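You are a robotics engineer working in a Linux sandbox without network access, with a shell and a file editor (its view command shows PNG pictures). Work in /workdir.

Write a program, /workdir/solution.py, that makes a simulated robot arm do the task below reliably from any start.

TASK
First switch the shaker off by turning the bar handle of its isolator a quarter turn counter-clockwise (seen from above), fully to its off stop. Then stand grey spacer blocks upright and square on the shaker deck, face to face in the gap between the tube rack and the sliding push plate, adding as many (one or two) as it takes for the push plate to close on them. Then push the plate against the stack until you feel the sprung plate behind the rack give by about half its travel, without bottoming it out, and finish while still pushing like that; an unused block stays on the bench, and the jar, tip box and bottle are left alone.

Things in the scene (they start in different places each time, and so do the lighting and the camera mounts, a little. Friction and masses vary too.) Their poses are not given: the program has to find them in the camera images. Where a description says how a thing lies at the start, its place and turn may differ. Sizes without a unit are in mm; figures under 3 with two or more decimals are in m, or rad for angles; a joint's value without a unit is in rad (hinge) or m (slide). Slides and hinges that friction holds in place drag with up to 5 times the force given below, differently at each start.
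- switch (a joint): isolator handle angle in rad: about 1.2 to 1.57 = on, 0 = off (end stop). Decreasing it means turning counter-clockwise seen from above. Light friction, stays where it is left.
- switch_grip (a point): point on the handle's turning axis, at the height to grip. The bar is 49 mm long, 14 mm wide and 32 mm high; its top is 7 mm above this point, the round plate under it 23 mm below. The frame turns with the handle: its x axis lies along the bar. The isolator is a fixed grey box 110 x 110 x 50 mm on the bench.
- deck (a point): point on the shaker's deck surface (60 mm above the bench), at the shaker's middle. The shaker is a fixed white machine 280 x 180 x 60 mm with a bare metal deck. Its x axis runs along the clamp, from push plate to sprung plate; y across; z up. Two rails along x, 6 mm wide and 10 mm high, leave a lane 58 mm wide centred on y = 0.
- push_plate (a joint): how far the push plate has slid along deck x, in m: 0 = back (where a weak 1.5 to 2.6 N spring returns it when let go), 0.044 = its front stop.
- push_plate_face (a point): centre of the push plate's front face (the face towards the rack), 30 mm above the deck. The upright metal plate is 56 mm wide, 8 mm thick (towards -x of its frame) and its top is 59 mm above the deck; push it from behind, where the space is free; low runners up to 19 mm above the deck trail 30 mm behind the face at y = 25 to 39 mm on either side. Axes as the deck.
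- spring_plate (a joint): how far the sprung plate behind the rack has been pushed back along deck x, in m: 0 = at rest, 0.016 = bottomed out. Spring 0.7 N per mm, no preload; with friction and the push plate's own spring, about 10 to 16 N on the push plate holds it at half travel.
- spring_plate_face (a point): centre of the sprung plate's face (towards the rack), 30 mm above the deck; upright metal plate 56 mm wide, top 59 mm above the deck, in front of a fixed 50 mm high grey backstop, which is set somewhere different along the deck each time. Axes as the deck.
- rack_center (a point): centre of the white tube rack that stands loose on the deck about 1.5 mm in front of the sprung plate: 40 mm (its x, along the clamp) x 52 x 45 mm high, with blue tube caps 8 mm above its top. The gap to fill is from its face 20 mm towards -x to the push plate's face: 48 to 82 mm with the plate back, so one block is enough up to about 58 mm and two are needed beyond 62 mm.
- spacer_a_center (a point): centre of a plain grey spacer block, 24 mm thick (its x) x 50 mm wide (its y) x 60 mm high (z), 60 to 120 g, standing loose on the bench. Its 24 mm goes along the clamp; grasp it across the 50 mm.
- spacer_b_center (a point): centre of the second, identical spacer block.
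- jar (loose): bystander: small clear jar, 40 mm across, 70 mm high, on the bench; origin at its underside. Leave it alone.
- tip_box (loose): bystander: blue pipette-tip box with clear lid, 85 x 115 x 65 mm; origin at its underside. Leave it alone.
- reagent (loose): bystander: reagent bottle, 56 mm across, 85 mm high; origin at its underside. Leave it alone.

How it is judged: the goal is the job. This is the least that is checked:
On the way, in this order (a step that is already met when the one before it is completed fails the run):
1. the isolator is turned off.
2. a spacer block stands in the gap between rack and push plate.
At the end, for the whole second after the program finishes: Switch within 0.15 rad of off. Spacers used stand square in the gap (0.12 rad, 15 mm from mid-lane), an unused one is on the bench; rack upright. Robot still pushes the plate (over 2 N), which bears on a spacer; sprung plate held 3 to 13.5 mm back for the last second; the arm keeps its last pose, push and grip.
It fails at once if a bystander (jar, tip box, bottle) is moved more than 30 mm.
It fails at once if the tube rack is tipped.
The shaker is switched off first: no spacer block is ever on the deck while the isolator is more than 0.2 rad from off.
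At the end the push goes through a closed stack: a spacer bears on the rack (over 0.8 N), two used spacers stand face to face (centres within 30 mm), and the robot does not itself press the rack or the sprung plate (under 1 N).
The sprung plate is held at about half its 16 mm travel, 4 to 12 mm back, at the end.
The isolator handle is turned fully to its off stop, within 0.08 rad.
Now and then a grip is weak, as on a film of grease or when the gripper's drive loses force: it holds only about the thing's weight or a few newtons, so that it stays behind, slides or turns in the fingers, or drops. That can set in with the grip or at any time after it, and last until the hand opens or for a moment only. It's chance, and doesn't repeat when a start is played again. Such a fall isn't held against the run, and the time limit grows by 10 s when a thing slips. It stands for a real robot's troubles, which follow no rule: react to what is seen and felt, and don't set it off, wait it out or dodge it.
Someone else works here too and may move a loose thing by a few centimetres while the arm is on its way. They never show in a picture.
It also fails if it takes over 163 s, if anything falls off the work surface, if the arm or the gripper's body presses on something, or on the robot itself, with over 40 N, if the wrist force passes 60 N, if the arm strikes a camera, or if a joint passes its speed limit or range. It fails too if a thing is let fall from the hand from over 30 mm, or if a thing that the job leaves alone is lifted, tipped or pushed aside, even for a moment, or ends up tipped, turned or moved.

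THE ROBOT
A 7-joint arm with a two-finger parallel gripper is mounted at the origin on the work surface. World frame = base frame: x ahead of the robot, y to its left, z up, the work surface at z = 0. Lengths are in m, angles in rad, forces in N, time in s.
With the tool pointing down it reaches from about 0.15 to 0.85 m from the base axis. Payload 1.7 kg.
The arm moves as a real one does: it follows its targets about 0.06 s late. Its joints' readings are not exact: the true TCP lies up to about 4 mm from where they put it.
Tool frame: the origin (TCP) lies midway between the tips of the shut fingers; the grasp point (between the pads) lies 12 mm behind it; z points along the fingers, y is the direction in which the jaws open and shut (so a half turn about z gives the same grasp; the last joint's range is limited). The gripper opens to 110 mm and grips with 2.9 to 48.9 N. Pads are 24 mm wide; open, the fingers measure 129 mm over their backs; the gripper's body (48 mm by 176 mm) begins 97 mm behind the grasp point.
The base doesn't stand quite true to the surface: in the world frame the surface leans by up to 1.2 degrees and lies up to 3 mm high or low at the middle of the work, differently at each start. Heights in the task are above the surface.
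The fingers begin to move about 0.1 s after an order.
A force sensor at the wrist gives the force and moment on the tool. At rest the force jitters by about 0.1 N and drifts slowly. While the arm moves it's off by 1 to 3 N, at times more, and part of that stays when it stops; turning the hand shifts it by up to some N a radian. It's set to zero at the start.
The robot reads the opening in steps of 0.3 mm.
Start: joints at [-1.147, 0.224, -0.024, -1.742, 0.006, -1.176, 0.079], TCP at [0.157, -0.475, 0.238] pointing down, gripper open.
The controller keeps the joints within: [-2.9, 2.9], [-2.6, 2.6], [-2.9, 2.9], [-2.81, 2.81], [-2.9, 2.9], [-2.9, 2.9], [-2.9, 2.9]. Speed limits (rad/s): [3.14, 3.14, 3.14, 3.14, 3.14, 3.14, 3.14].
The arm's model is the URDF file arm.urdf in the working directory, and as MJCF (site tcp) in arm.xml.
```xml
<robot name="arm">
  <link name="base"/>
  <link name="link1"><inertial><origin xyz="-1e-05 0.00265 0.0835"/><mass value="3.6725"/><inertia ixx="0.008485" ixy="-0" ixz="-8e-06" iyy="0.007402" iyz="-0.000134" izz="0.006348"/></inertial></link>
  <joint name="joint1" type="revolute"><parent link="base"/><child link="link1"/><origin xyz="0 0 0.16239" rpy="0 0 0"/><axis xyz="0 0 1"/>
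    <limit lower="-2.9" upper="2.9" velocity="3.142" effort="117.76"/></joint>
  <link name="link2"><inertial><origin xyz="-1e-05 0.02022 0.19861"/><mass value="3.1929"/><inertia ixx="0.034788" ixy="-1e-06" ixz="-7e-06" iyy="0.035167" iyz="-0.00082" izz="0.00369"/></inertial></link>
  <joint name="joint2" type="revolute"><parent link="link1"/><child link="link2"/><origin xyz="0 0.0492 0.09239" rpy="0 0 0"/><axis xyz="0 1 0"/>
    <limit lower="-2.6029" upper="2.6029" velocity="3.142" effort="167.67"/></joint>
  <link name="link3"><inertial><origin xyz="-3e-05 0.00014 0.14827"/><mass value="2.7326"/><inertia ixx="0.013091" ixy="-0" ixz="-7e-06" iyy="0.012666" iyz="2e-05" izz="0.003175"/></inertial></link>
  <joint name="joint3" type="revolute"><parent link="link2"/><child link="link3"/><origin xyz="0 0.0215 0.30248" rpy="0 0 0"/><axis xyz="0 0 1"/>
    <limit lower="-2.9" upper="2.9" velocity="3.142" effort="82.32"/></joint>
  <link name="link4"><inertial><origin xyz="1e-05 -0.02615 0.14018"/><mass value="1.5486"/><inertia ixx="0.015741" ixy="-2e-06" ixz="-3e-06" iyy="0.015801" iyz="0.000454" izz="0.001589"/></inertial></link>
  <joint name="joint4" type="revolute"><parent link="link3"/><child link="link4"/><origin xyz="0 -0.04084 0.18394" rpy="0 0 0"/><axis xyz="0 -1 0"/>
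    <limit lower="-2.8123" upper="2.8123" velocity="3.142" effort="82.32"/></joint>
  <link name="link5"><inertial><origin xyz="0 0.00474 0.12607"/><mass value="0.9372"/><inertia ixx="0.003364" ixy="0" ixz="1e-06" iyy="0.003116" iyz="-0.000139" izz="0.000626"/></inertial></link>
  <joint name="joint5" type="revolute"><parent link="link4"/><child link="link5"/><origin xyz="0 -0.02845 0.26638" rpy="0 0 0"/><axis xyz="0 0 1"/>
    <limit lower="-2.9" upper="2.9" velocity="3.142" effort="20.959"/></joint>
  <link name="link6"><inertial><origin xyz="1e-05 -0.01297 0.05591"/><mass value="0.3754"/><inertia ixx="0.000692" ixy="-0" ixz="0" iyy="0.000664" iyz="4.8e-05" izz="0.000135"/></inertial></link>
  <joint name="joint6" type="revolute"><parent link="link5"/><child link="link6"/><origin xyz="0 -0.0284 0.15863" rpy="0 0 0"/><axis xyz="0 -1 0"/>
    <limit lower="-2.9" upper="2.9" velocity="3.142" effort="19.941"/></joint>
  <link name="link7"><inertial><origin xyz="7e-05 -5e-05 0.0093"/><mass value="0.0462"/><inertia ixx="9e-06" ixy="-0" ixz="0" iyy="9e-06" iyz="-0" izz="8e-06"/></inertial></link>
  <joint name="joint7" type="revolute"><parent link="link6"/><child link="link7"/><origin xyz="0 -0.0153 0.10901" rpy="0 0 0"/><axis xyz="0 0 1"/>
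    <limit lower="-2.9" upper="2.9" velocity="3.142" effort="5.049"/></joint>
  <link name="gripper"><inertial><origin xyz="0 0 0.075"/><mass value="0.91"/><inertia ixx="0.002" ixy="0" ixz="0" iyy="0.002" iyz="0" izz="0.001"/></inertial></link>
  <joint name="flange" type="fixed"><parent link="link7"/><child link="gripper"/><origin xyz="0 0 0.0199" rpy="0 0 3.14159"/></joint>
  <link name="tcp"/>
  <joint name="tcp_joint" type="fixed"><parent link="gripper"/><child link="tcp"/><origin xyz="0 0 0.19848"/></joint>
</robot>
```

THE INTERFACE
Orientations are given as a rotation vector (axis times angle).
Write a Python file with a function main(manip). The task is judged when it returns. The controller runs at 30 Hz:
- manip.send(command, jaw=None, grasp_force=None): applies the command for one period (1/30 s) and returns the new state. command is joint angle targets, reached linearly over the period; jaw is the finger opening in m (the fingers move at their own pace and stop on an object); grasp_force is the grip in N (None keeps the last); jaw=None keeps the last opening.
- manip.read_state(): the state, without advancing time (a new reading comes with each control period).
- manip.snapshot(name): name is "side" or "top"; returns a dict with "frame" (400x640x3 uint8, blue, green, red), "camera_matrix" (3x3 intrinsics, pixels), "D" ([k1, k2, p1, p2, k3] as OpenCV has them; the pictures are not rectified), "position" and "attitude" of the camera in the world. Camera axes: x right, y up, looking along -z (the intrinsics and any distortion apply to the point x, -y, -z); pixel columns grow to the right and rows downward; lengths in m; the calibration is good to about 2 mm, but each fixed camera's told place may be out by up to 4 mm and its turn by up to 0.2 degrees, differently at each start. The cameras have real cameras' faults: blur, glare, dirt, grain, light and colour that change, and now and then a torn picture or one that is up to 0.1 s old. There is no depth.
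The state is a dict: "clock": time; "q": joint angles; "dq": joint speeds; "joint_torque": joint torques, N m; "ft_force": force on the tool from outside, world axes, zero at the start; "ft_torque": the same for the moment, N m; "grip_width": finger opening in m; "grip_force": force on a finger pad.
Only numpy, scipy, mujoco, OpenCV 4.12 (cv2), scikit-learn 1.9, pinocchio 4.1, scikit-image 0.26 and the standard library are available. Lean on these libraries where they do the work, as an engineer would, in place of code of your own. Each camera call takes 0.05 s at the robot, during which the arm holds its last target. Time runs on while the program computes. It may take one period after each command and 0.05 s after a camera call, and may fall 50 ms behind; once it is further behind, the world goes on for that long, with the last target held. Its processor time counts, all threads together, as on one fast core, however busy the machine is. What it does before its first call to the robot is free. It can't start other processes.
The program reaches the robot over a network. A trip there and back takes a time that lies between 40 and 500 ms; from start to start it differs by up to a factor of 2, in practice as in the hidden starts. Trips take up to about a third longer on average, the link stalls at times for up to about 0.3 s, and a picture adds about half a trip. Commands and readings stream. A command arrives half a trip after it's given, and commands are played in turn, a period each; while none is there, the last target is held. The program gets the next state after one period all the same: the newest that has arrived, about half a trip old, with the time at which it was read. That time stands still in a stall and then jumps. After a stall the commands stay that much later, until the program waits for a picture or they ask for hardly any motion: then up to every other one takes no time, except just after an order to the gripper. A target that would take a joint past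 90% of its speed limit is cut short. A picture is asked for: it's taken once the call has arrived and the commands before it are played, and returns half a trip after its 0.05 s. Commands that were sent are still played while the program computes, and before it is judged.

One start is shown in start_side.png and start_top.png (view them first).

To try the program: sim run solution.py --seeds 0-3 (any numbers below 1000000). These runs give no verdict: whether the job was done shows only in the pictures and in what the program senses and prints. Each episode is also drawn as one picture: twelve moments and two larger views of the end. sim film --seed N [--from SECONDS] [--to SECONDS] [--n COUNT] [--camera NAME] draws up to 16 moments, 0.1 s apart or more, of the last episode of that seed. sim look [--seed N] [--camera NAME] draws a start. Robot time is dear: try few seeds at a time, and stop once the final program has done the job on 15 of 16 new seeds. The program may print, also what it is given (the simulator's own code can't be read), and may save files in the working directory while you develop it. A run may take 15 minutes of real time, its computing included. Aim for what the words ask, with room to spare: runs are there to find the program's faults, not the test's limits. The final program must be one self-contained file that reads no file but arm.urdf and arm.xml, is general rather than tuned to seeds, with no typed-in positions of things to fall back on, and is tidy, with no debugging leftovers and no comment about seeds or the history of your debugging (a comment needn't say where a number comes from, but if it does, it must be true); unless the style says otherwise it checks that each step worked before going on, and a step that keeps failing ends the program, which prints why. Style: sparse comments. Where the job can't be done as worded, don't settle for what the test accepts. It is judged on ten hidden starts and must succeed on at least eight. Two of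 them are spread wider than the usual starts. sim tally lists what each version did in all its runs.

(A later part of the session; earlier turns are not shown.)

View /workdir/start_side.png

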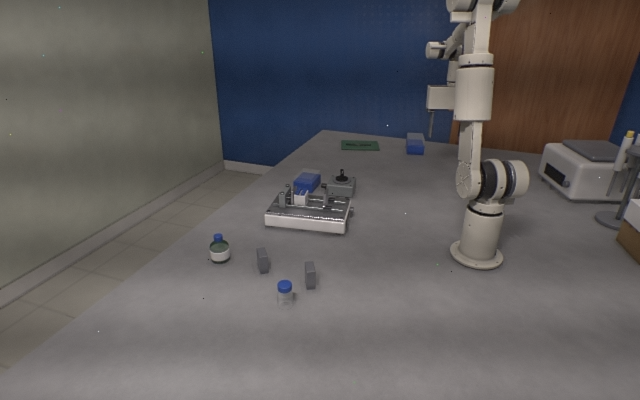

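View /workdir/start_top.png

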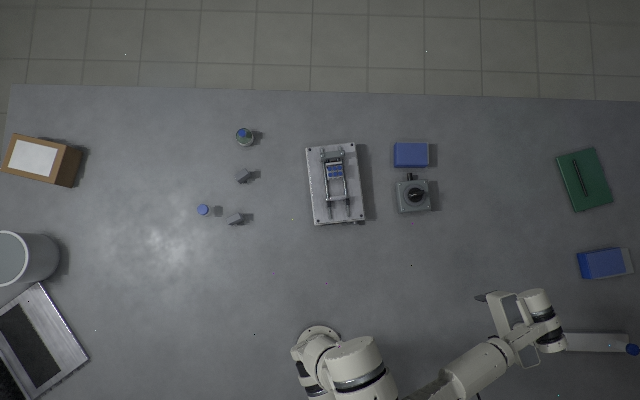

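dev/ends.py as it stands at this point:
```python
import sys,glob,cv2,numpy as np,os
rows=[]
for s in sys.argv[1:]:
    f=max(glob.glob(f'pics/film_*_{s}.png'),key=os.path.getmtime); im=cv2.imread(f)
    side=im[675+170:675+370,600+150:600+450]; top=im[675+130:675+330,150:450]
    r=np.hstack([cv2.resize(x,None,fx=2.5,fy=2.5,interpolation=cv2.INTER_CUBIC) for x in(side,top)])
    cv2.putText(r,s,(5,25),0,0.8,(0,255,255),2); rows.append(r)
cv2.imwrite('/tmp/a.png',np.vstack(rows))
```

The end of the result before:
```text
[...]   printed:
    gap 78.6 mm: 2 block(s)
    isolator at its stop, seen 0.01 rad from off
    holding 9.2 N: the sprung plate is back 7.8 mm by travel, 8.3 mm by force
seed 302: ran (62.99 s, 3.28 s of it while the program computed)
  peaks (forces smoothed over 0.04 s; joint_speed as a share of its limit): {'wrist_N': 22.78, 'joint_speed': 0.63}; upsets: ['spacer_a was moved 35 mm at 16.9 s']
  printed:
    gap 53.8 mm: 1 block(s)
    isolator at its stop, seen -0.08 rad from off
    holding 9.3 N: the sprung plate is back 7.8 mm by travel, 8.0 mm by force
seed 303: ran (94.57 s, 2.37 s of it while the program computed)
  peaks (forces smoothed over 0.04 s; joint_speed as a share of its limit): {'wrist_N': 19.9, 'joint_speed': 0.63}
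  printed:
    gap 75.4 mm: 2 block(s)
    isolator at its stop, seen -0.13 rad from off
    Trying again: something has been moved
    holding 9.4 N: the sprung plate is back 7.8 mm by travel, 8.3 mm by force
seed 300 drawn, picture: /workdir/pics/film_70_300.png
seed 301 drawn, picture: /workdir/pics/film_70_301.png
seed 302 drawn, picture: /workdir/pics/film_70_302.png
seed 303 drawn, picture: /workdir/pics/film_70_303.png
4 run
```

```bash
cd /workdir && python dev/ends.py 300 301 302 303; sim run solution.py --seeds 304-307
```

View /tmp/a.png

```text
seed 304: ran (58.88 s, 2.61 s of it while the program computed)
  peaks (forces smoothed over 0.04 s; joint_speed as a share of its limit): {'wrist_N': 16.59, 'joint_speed': 0.63}
  printed:
    gap 55.8 mm: 1 block(s)
    isolator at its stop, seen 0.06 rad from off
    holding 9.3 N: the sprung plate is back 7.8 mm by travel, 8.6 mm by force
seed 305: ran (65.81 s, 2.68 s of it while the program computed)
  peaks (forces smoothed over 0.04 s; joint_speed as a share of its limit): {'wrist_N': 19.97, 'joint_speed': 0.63}; upsets: ['spacer_a was moved 32 mm at 18.6 s']
  printed:
    gap 50.2 mm: 1 block(s)
    isolator at its stop, seen -0.07 rad from off
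    holding 8.9 N: the sprung plate is back 7.8 mm by travel, 8.3 mm by force
seed 306: ran (89.11 s, 2.92 s of it while the program computed)
  peaks (forces smoothed over 0.04 s; joint_speed as a share of its limit): {'wrist_N': 20.23, 'joint_speed': 0.63}; upsets: ['spacer_a was moved 31 mm at 28.5 s']
  printed:
    gap 80.2 mm: 2 block(s)
    isolator at its stop, seen -0.10 rad from off
    holding 8.7 N: the sprung plate is back 7.8 mm by travel, 7.6 mm by force
seed 307: ran (65.27 s, 2.48 s of it while the program computed)
  peaks (forces smoothed over 0.04 s; joint_speed as a share of its limit): {'wrist_N': 19.27, 'joint_speed': 0.63}
  printed:
    gap 56.6 mm: 1 block(s)
    isolator at its stop, seen 0.03 rad from off
    holding 9.1 N: the sprung plate is back 7.8 mm by travel, 8.3 mm by force
seed 304 drawn, picture: /workdir/pics/film_74_304.png
seed 305 drawn, picture: /workdir/pics/film_74_305.png
seed 306 drawn, picture: /workdir/pics/film_74_306.png
seed 307 drawn, picture: /workdir/pics/film_74_307.png
4 run
```

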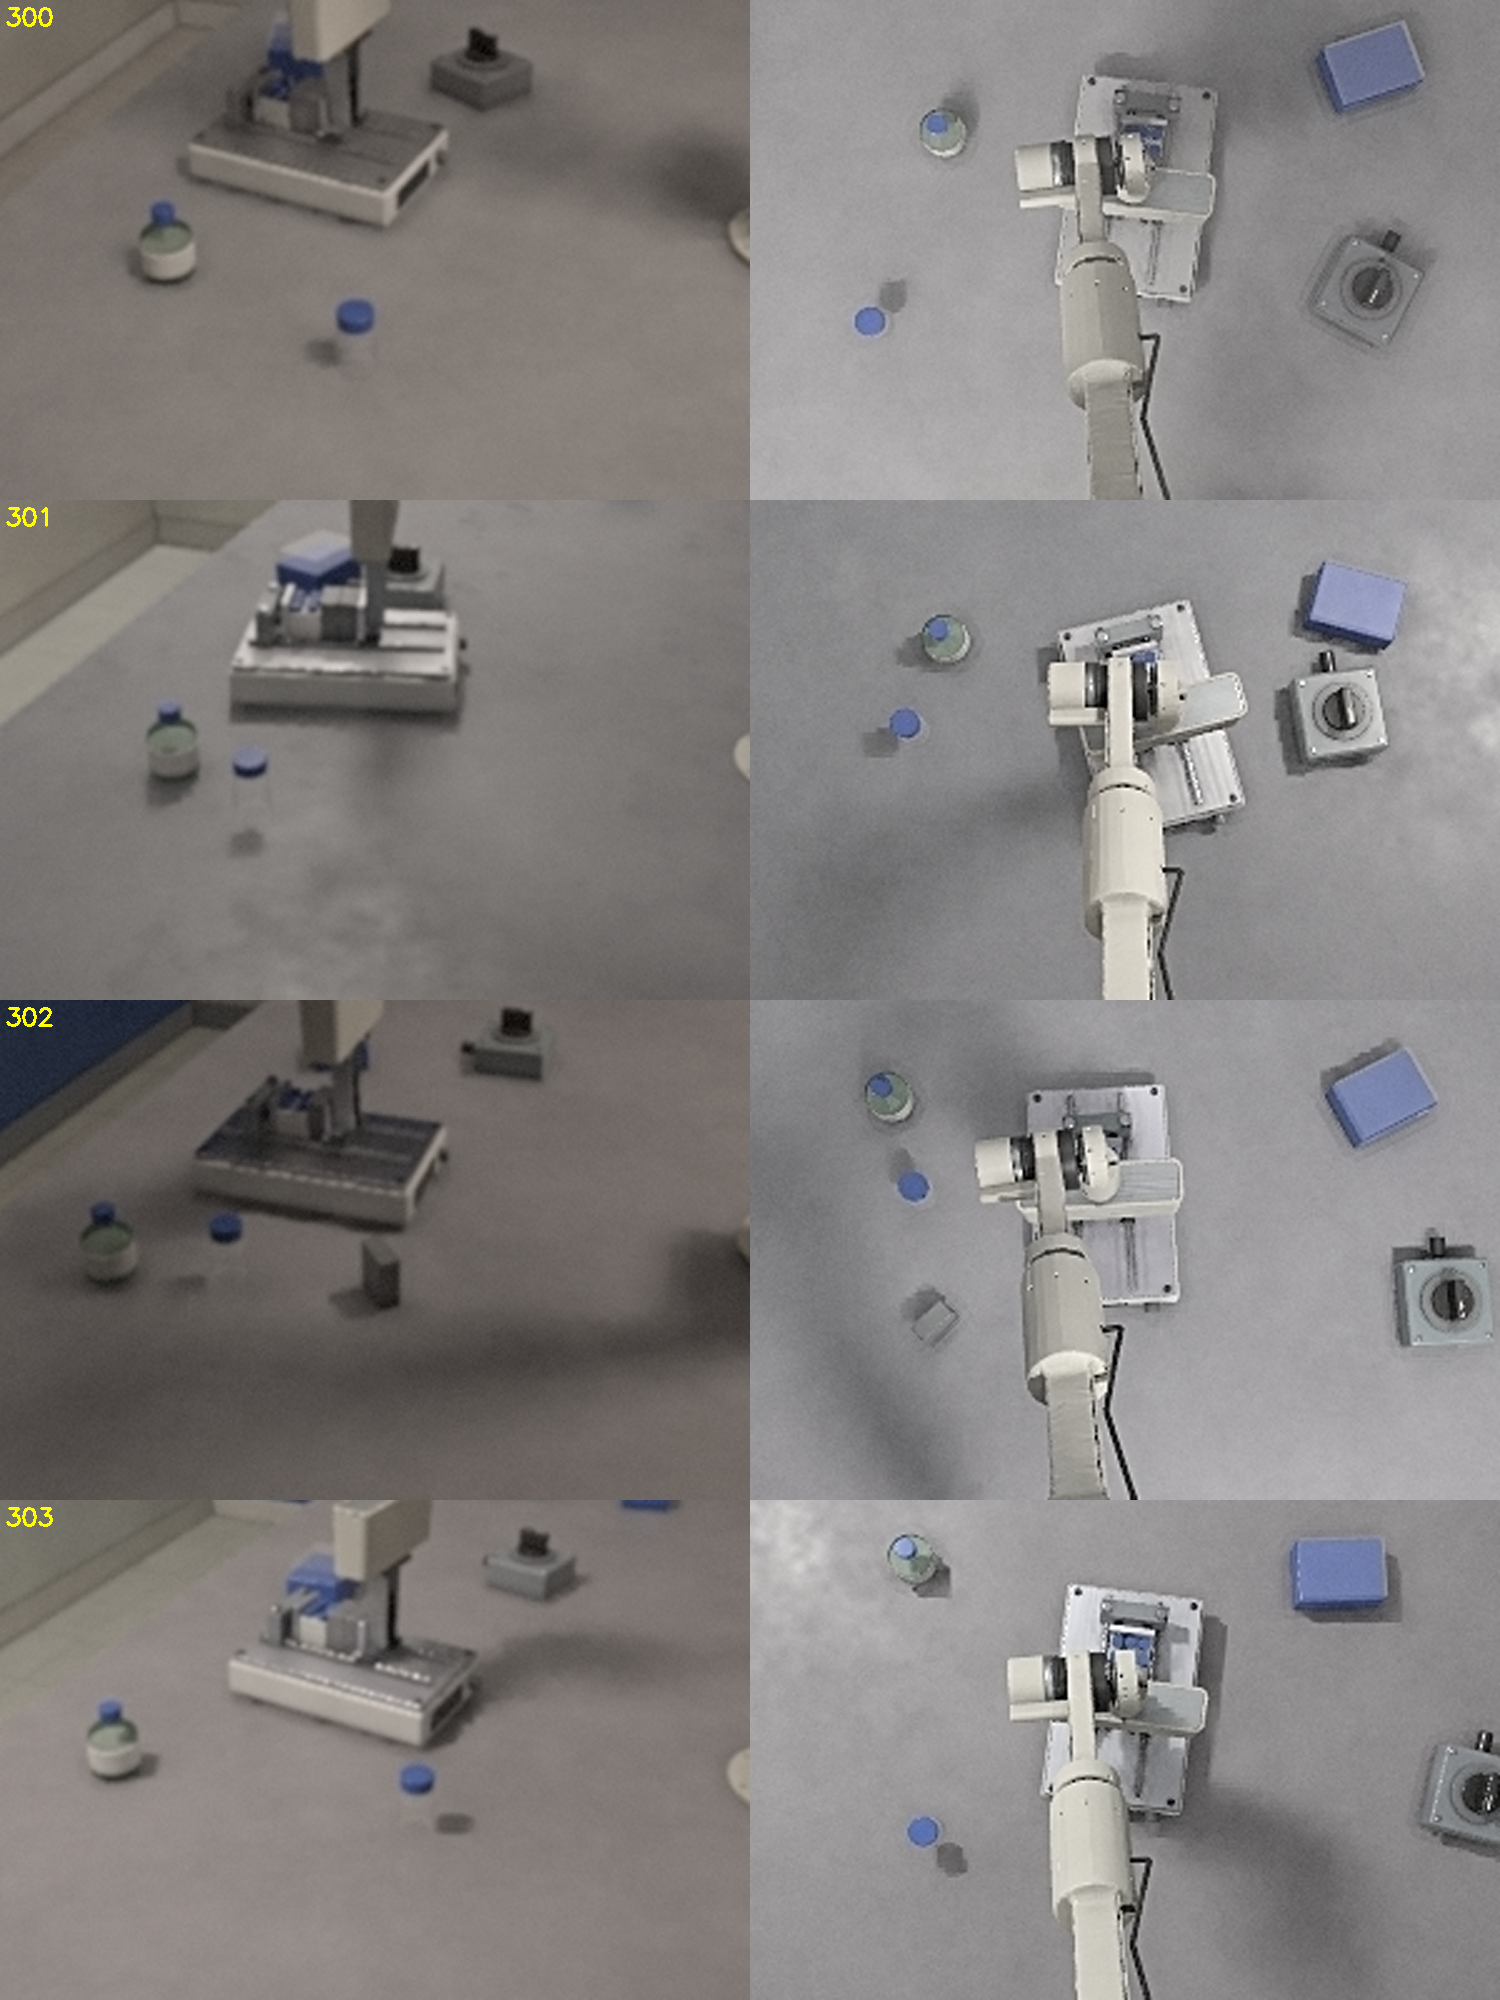

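```bash
cd /workdir && python dev/ends.py 304 305 306 307; sim run solution.py --seeds 308-311
```

View /tmp/a.png

```text
seed 308: ran (69.18 s, 2.81 s of it while the program computed)
  peaks (forces smoothed over 0.04 s; joint_speed as a share of its limit): {'wrist_N': 17.99, 'joint_speed': 0.63}; upsets: ['spacer_a was moved 21 mm at 25.9 s']
  printed:
    gap 56.6 mm: 1 block(s)
    isolator at its stop, seen -0.15 rad from off
    Trying again: something has been moved
    holding 8.9 N: the sprung plate is back 7.8 mm by travel, 8.0 mm by force
seed 309: ran (66.31 s, 2.61 s of it while the program computed)
  peaks (forces smoothed over 0.04 s; joint_speed as a share of its limit): {'wrist_N': 20.1, 'joint_speed': 0.63}
  printed:
    gap 56.2 mm: 1 block(s)
    isolator at its stop, seen 0.00 rad from off
    holding 9.1 N: the sprung plate is back 7.8 mm by travel, 7.9 mm by force
seed 310: ran (65.92 s, 3.15 s of it while the program computed)
  peaks (forces smoothed over 0.04 s; joint_speed as a share of its limit): {'wrist_N': 19.75, 'joint_speed': 0.63}
  printed:
    gap 56.6 mm: 1 block(s)
    isolator at its stop, seen -0.15 rad from off
    holding 8.8 N: the sprung plate is back 7.8 mm by travel, 7.9 mm by force
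seed 311: ran (64.09 s, 1.96 s of it while the program computed)
  peaks (forces smoothed over 0.04 s; joint_speed as a share of its limit): {'wrist_N': 21.45, 'joint_speed': 0.63}
  printed:
    gap 51.4 mm: 1 block(s)
    isolator at its stop, seen 0.09 rad from off
    holding 8.4 N: the sprung plate is back 7.8 mm by travel, 7.6 mm by force
seed 308 drawn, picture: /workdir/pics/film_78_308.png
seed 309 drawn, picture: /workdir/pics/film_78_309.png
seed 310 drawn, picture: /workdir/pics/film_78_310.png
seed 311 drawn, picture: /workdir/pics/film_78_311.png
4 run
```

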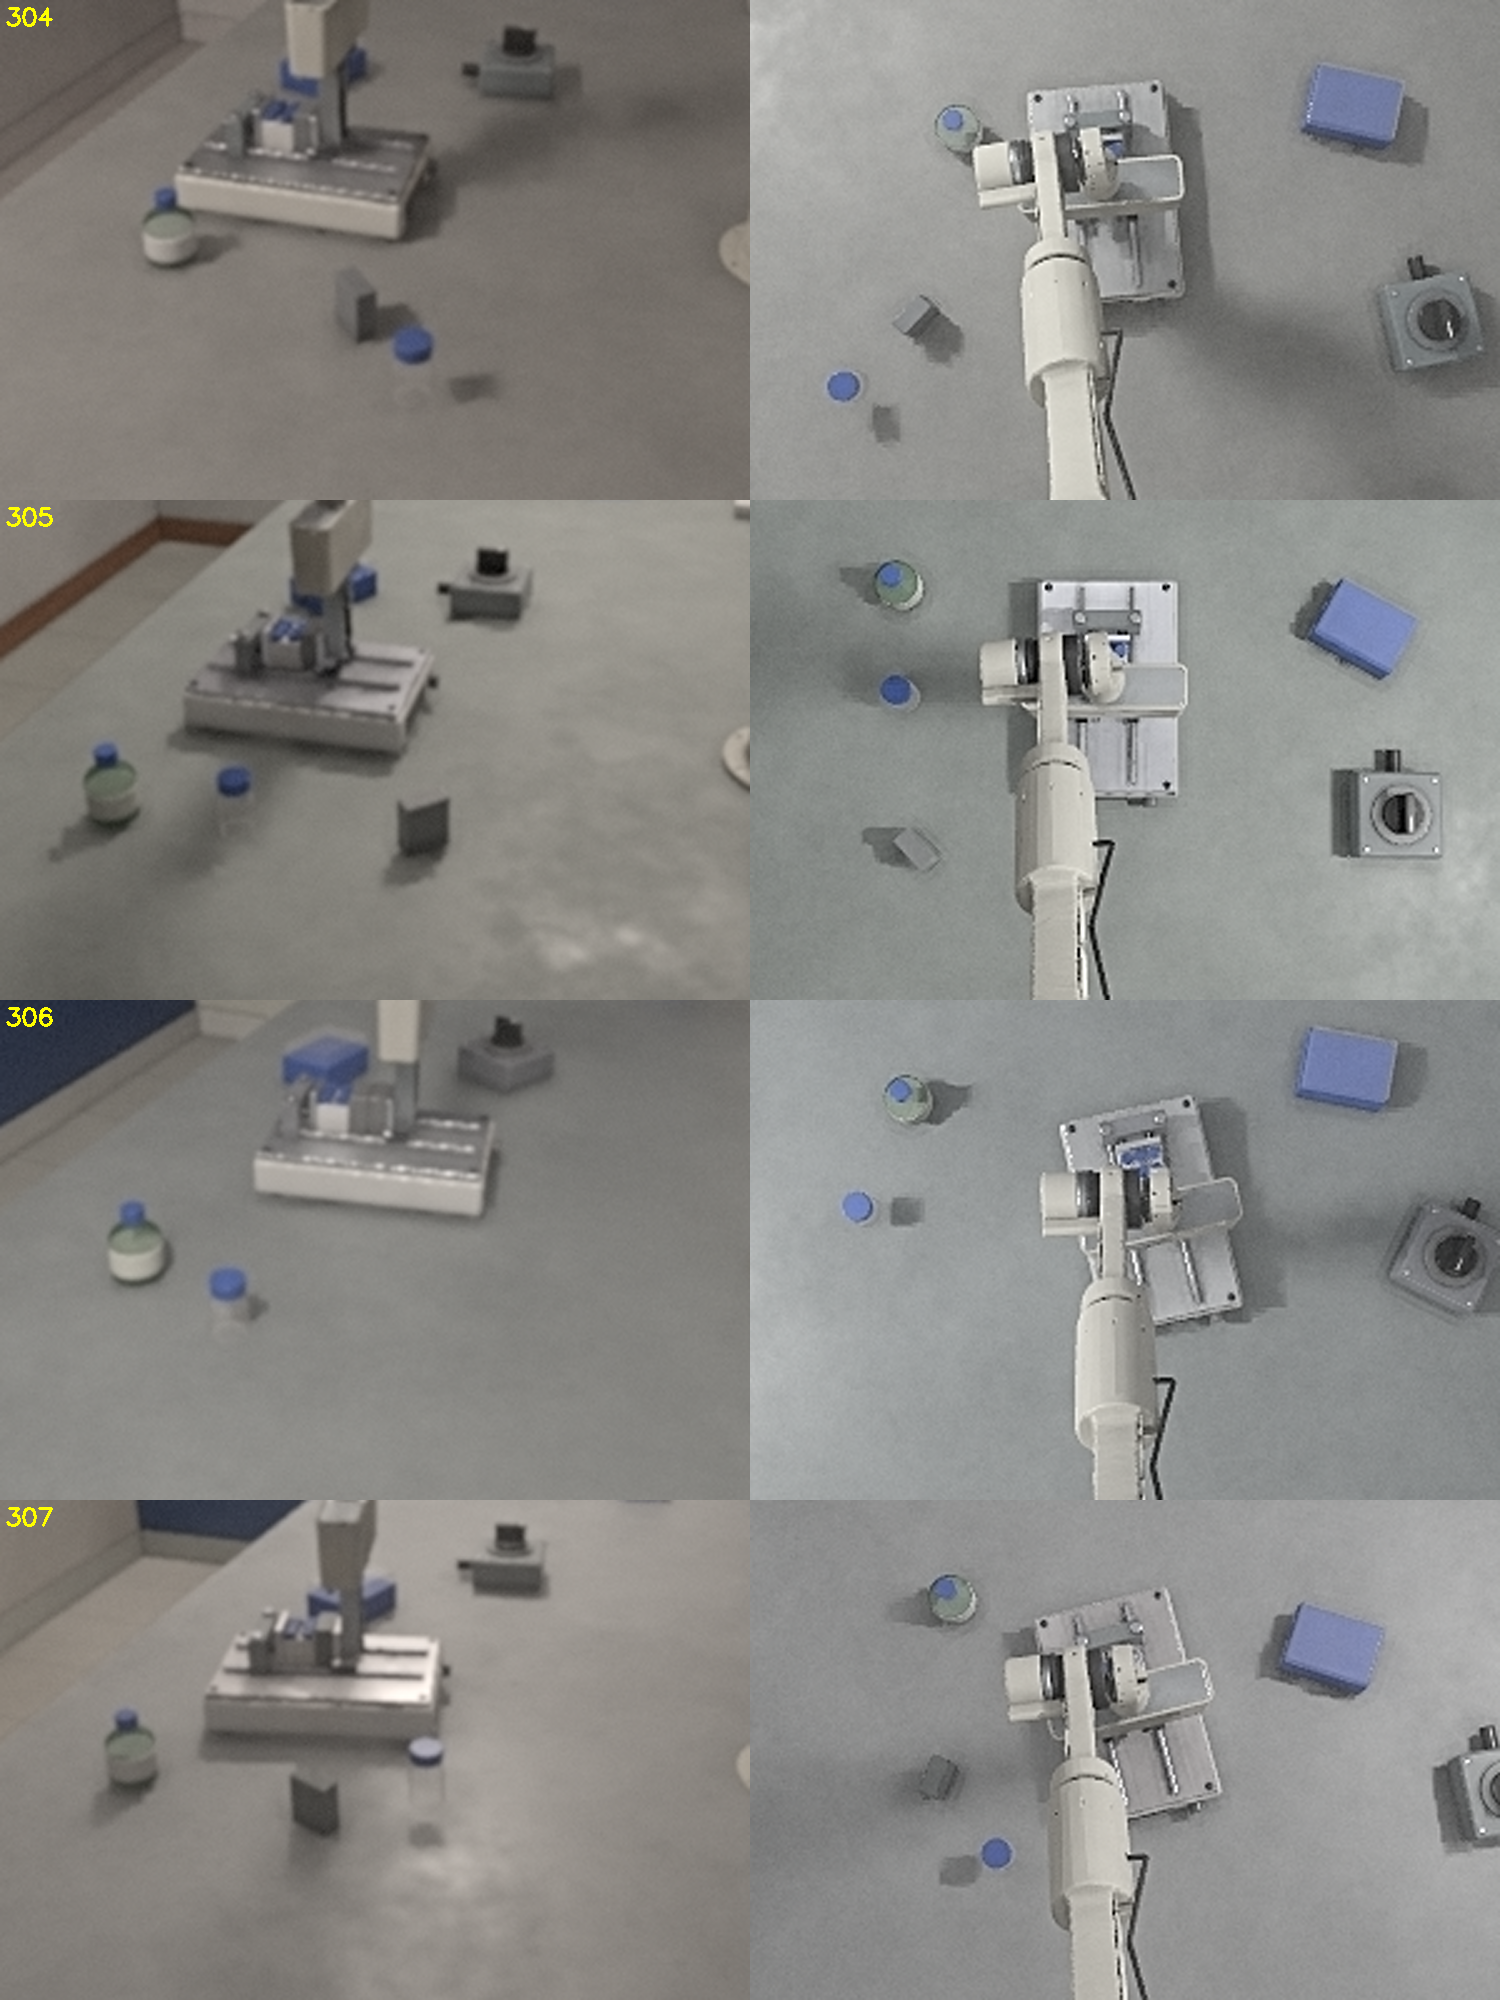

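```bash
cd /workdir && python dev/ends.py 308 309 310 311; sim run solution.py --seeds 312-315
```

View /tmp/a.png

```text
seed 312: ran (89.32 s, 1.85 s of it while the program computed)
  peaks (forces smoothed over 0.04 s; joint_speed as a share of its limit): {'wrist_N': 17.37, 'joint_speed': 0.63}; upsets: ['spacer_a was moved 31 mm at 23.8 s']
  printed:
    gap 67.4 mm: 2 block(s)
    isolator at its stop, seen -0.08 rad from off
    holding 8.8 N: the sprung plate is back 7.9 mm by travel, 8.6 mm by force
seed 313: ran (89.01 s, 2.84 s of it while the program computed)
  peaks (forces smoothed over 0.04 s; joint_speed as a share of its limit): {'wrist_N': 17.47, 'joint_speed': 0.63}; upsets: ['spacer_a was moved 16 mm at 24.5 s']
  printed:
    gap 67.4 mm: 2 block(s)
    isolator at its stop, seen -0.05 rad from off
    Trying again: something has been moved
    holding 8.4 N: the sprung plate is back 7.8 mm by travel, 7.8 mm by force
seed 314: ran (60.13 s, 2.48 s of it while the program computed)
  peaks (forces smoothed over 0.04 s; joint_speed as a share of its limit): {'wrist_N': 15.88, 'joint_speed': 0.63}; upsets: ['spacer_a was moved 18 mm at 17.8 s']
  printed:
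    gap 52.6 mm: 1 block(s)
    isolator at its stop, seen 0.00 rad from off
    holding 8.9 N: the sprung plate is back 7.8 mm by travel, 8.6 mm by force
seed 315: ran (84.6 s, 1.49 s of it while the program computed)
  peaks (forces smoothed over 0.04 s; joint_speed as a share of its limit): {'wrist_N': 18.41, 'joint_speed': 0.63}
  printed:
    gap 81.8 mm: 2 block(s)
    isolator at its stop, seen 0.07 rad from off
    holding 9.5 N: the sprung plate is back 7.8 mm by travel, 8.3 mm by force
seed 312 drawn, picture: /workdir/pics/film_82_312.png
seed 313 drawn, picture: /workdir/pics/film_82_313.png
seed 314 drawn, picture: /workdir/pics/film_82_314.png
seed 315 drawn, picture: /workdir/pics/film_82_315.png
4 run
```

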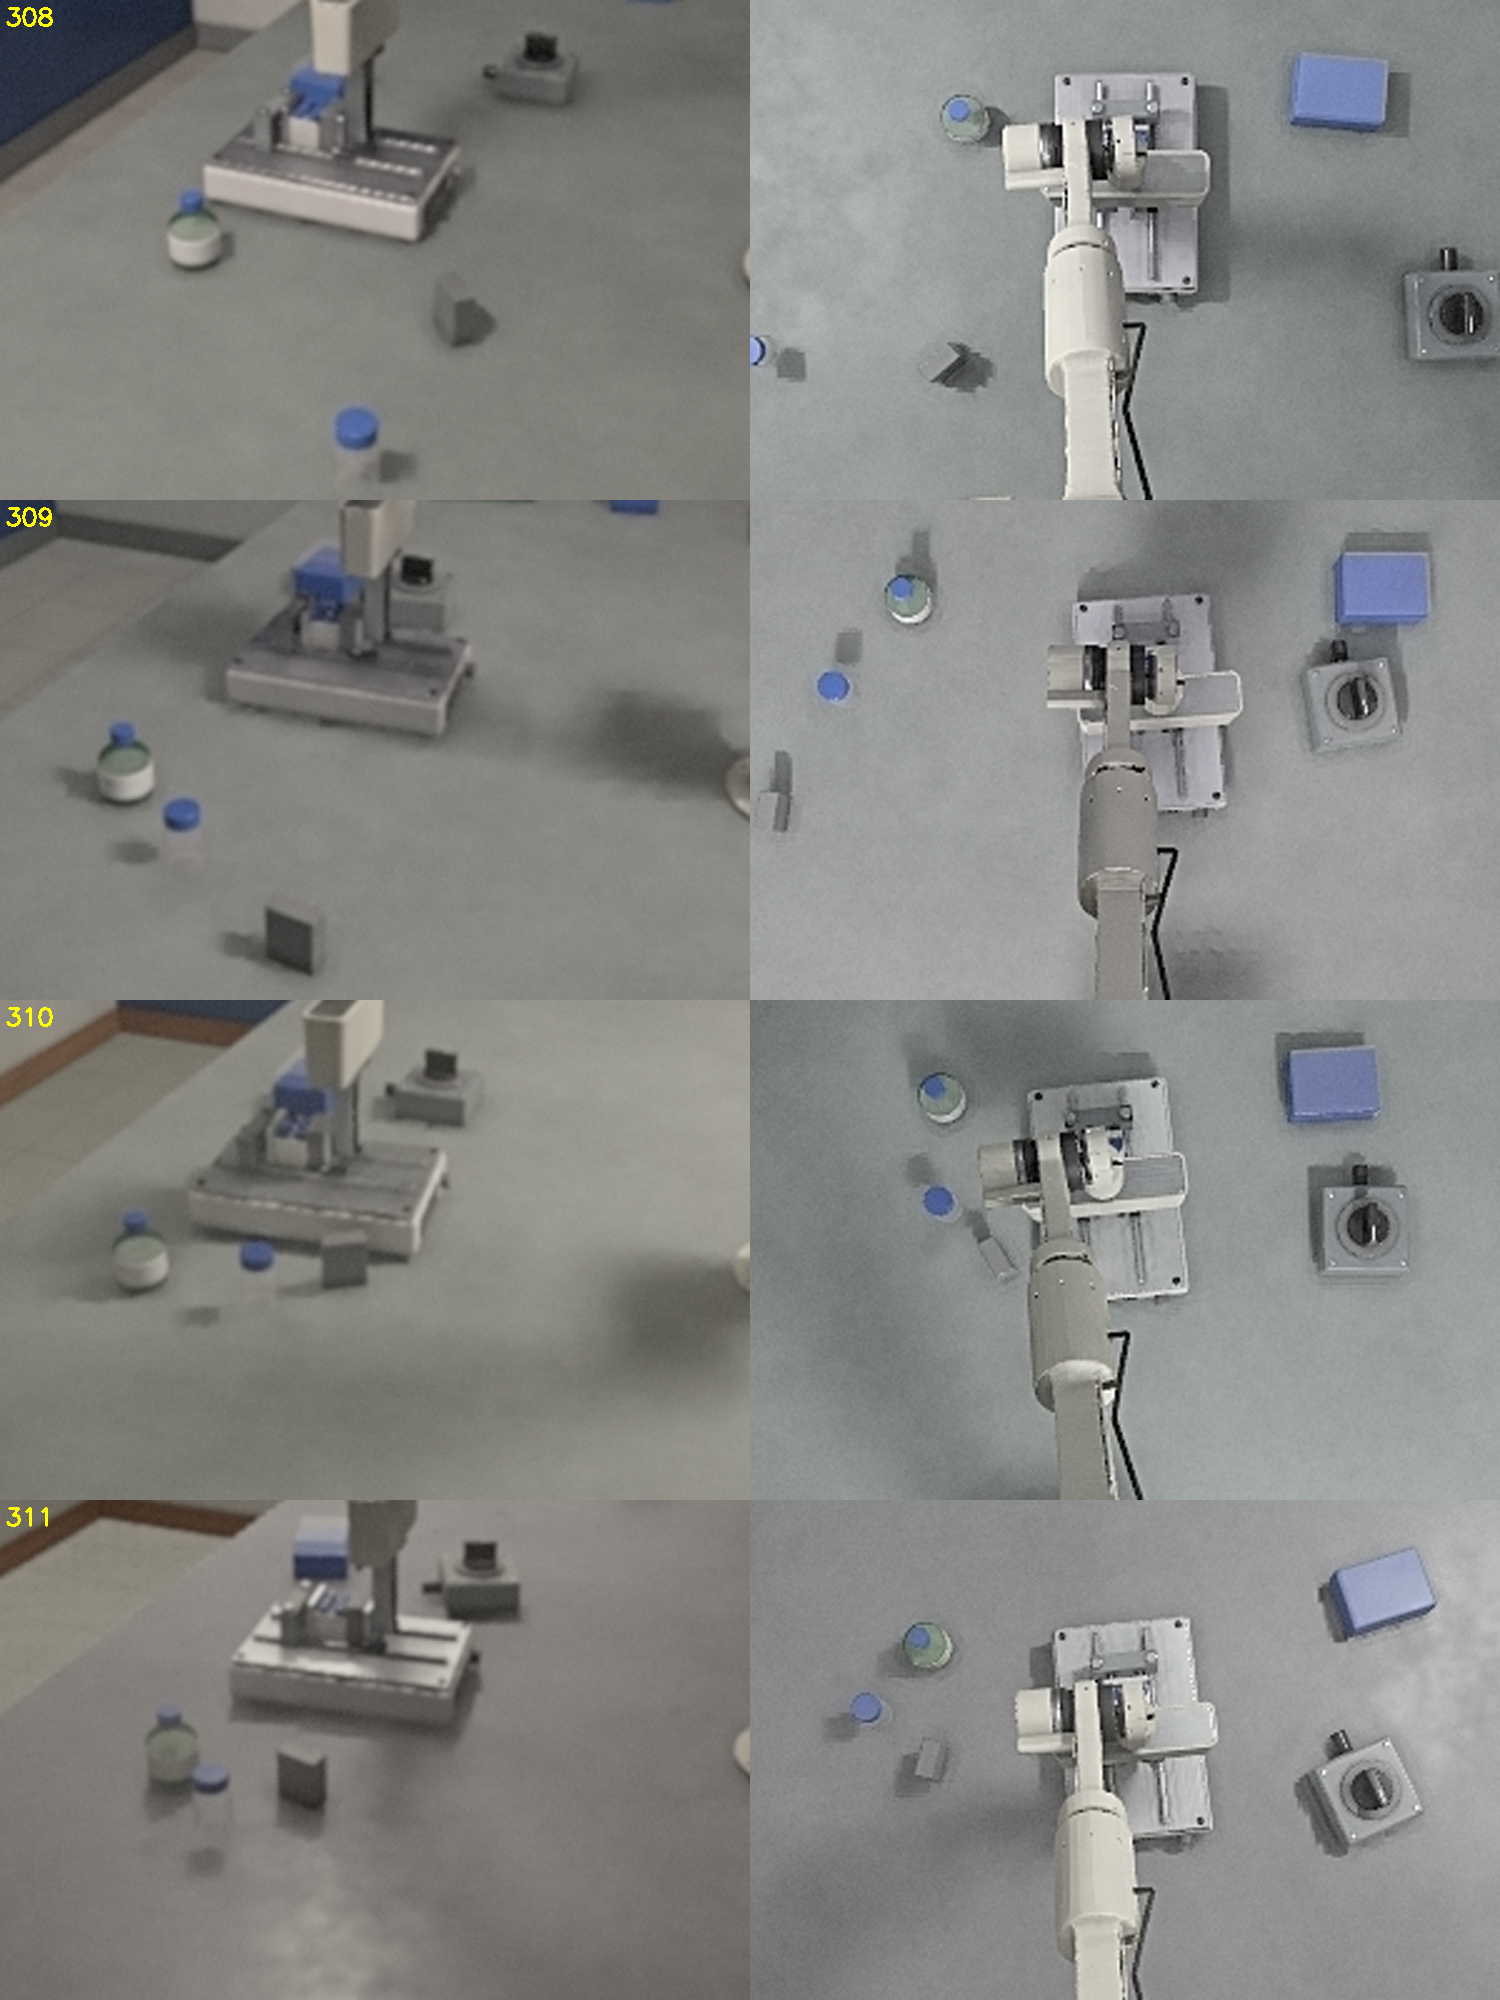

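```bash
cd /workdir && python dev/ends.py 312 313 314 315; sim tally | tail -40; grep -n "#" solution.py; grep -nE "open\(|DBG|seed|pickle" solution.py; wc -l solution.py
```

View /tmp/a.png

```text
versions 1-2: 20 runs
version 3, dev/e1.py: 1 runs, on seeds 1; peak wrist force 29 N, highest fall 0 mm, largest shift of a thing to be left alone 0 mm
version 4, dev/trial.py: 2 runs, on seeds 0-1; peak wrist force 19 N, highest fall 1 mm, largest shift of a thing to be left alone 0 mm
version 5, dev/trial.py: 4 runs, on seeds 0,3,6,12; peak wrist force 59 N, highest fall 1 mm, largest shift of a thing to be left alone 0 mm
version 6, dev/trial.py: 4 runs, on seeds 2,8-10; peak wrist force 21 N, highest fall 102 mm, largest shift of a thing to be left alone 0 mm
version 7, dev/trial.py: 4 runs, on seeds 9-10,14,17; peak wrist force 26 N, highest fall 93 mm, largest shift of a thing to be left alone 0 mm
version 8, dev/trial.py: 3 runs, on seeds 9-10,14; peak wrist force 20 N, highest fall 96 mm, largest shift of a thing to be left alone 0 mm
version 9, dev/trial.py: 8 runs, on seeds 20-27; peak wrist force 54 N, highest fall 1 mm, largest shift of a thing to be left alone 0 mm
version 10, dev/trial.py: 4 runs, on seeds 20,28-30; peak wrist force 21 N, highest fall 1 mm, largest shift of a thing to be left alone 0 mm
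version 11, solution.py: 4 runs, on seeds 100-103; peak wrist force 24 N, highest fall 143 mm, largest shift of a thing to be left alone 0 mm
version 12, solution.py: 11 runs, on seeds 30,102-103,200-207; peak wrist force 21 N, highest fall 1 mm, largest shift of a thing to be left alone 0 mm
version 13, dev/trial.py: 1 runs, on seeds 207; peak wrist force 1 N, highest fall 0 mm, largest shift of a thing to be left alone 0 mm
version 14, solution.py as it stands: 16 runs, on seeds 300-315; peak wrist force 23 N, highest fall 1 mm, largest shift of a thing to be left alone 0 mm
15:RESTS = BLOCK, BLOCK[[0, 2, 1]], BLOCK[[1, 2, 0]]  # upright, on edge, flat
18:PLATE_FACE = -0.055  # deck x of the push plate's face at rest
19:KNOB_HEIGHT = 0.056  # outline of the isolator's round plate
20:BAR_TOP = 0.035  # above that outline
35:# ---------------------------------------------------------------- pictures
156:# ---------------------------------------------------------------- finding things
266:    # On is 1.2 to 1.57 rad short of off, which tells the box's two axes apart.
288:    size: np.ndarray  # as it lies: shorter and longer horizontal side, height
291:    grip_height: float = 0.0  # of the fingertips above its underside
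392:# ---------------------------------------------------------------- the arm
435:            # Joint 3 stays near zero: the elbow is up and each pose has one posture.
555:# ---------------------------------------------------------------- the job
557:TRAVEL_HEIGHT = 0.165  # a held block then clears the clamp
558:HOVER_HEIGHT = 0.110  # fingertips above whatever stands on the same surface
559:LOOKOUT = np.array([0.23, 0.0, 0.19])  # the arm hides none of the work from either camera
586:        self.offset = np.zeros(3)  # from where the cameras see a thing to where the arm finds it
588:        self.untouched = self.reference = None  # pictures and bench blocks: at first, and when last in order
589:        self.stack = []  # deck x of the blocks standing in the gap
654:    # ------------------------------------------------------------ looking
684:        return np.vstack([places + dz * UP for dz in (-0.004, 0.003)])  # the bench is not quite level
722:                # The clamp hides edges, but a block changes the bare deck's look from above.
749:        # The same doubt twice over means that the hand itself spoils the picture.
755:    # ------------------------------------------------------------ isolator
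792:            # The jaws were centred on the axis at every angle, which locates it in the arm's own frame.
798:    # ------------------------------------------------------------ room to work
846:    # ------------------------------------------------------------ handling blocks
1015:    # ------------------------------------------------------------ clamp
1082:        # Friction blurs where the spring starts, so the measured gap has an equal say.
1098 solution.py
```

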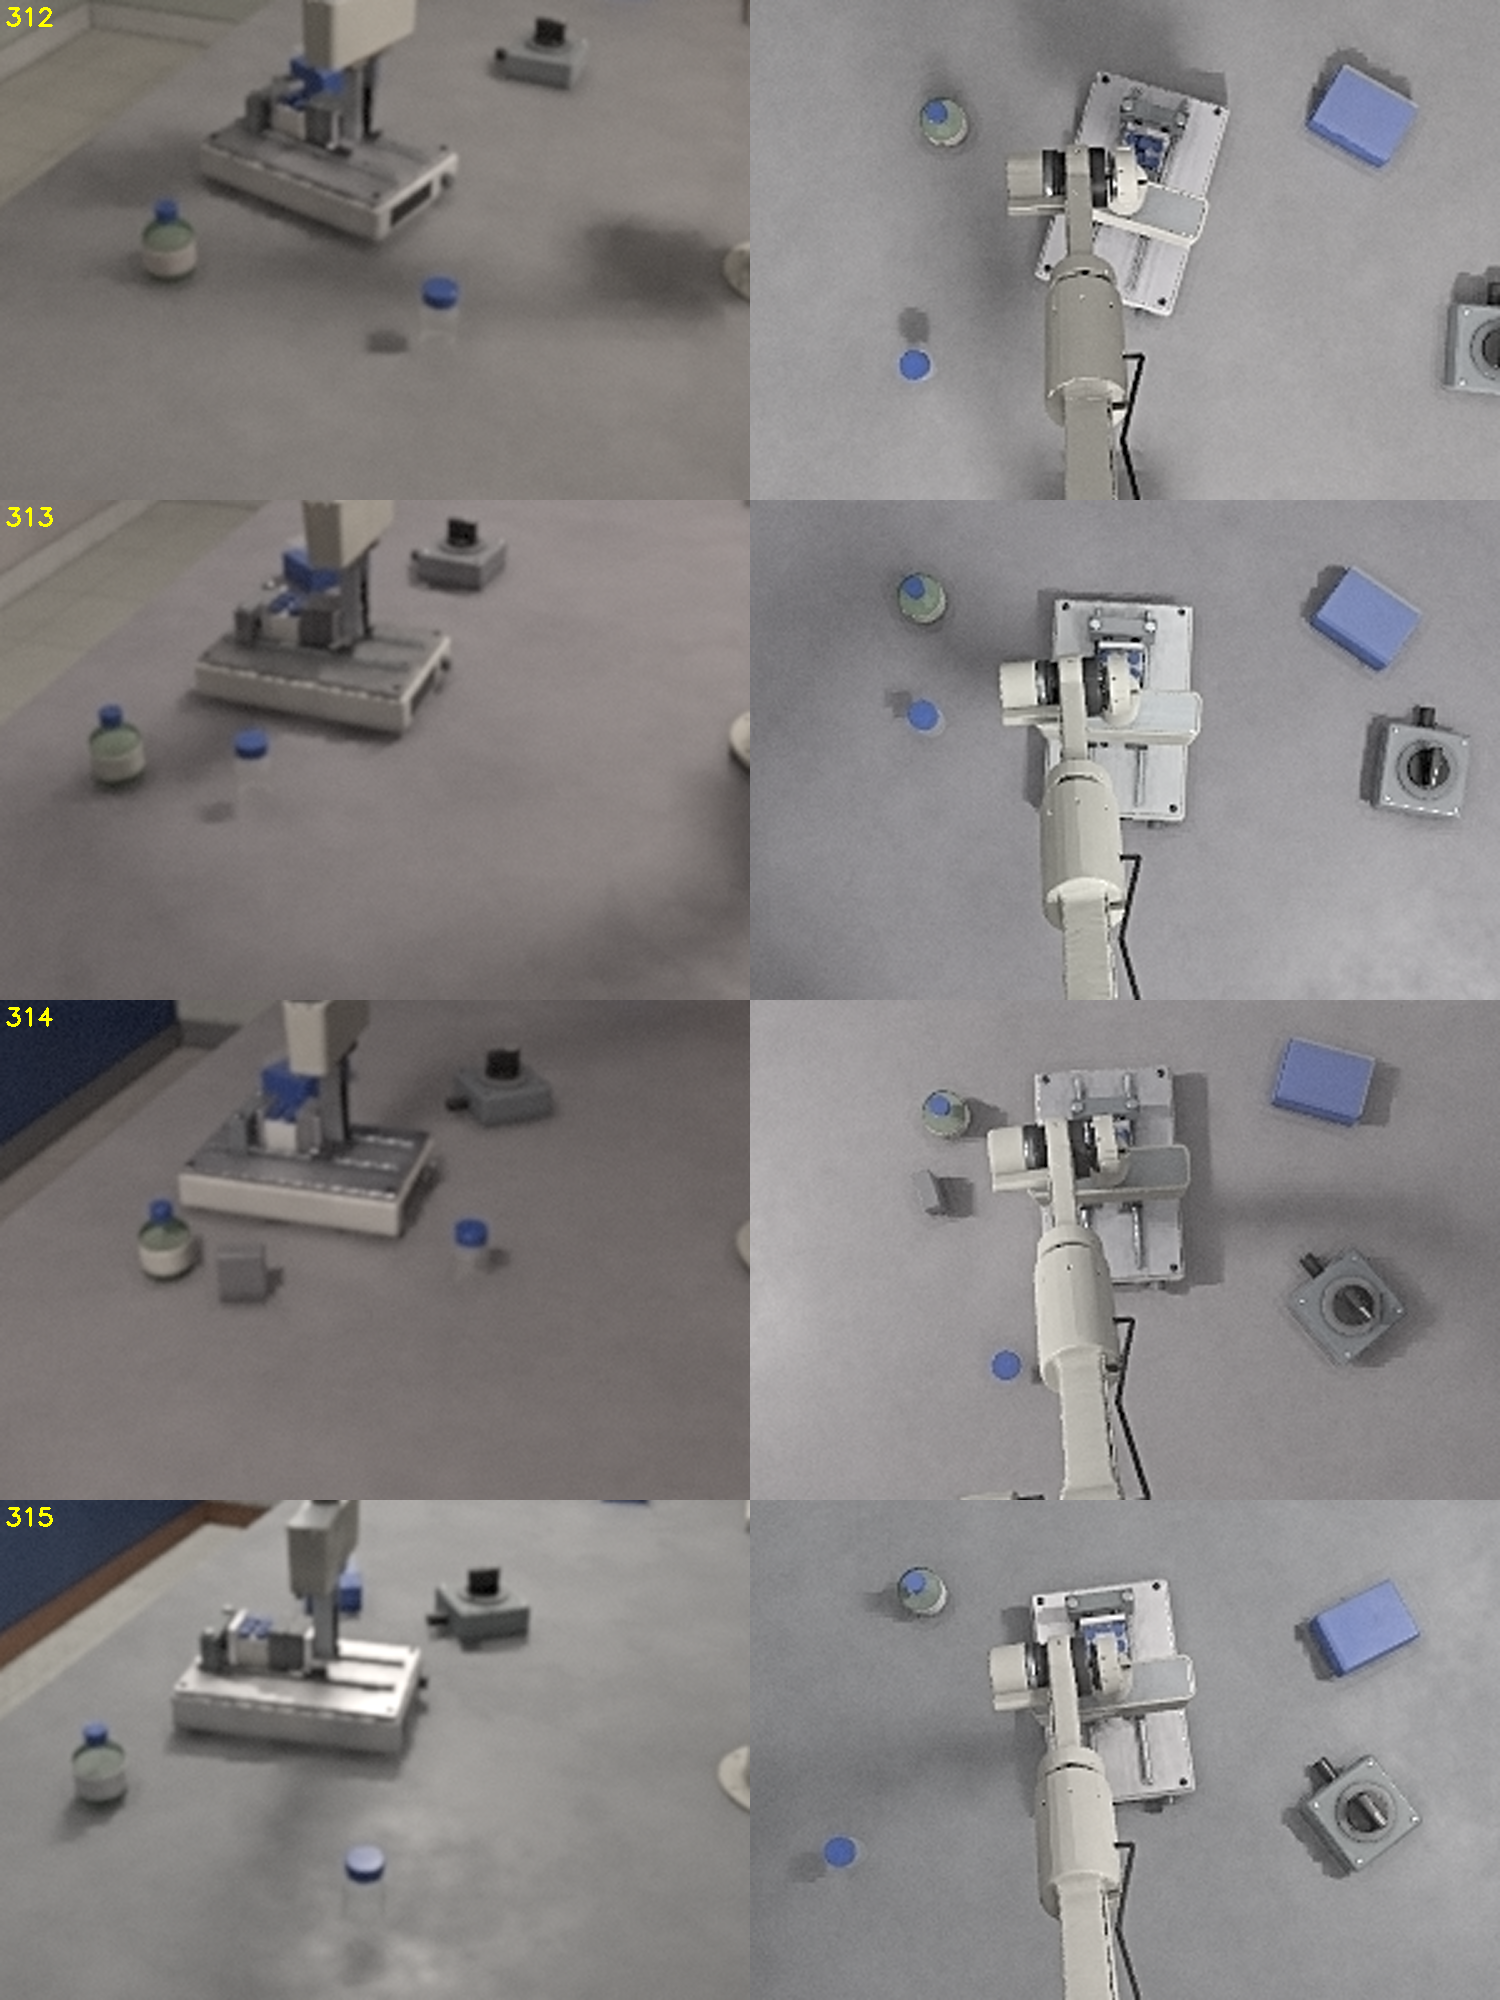

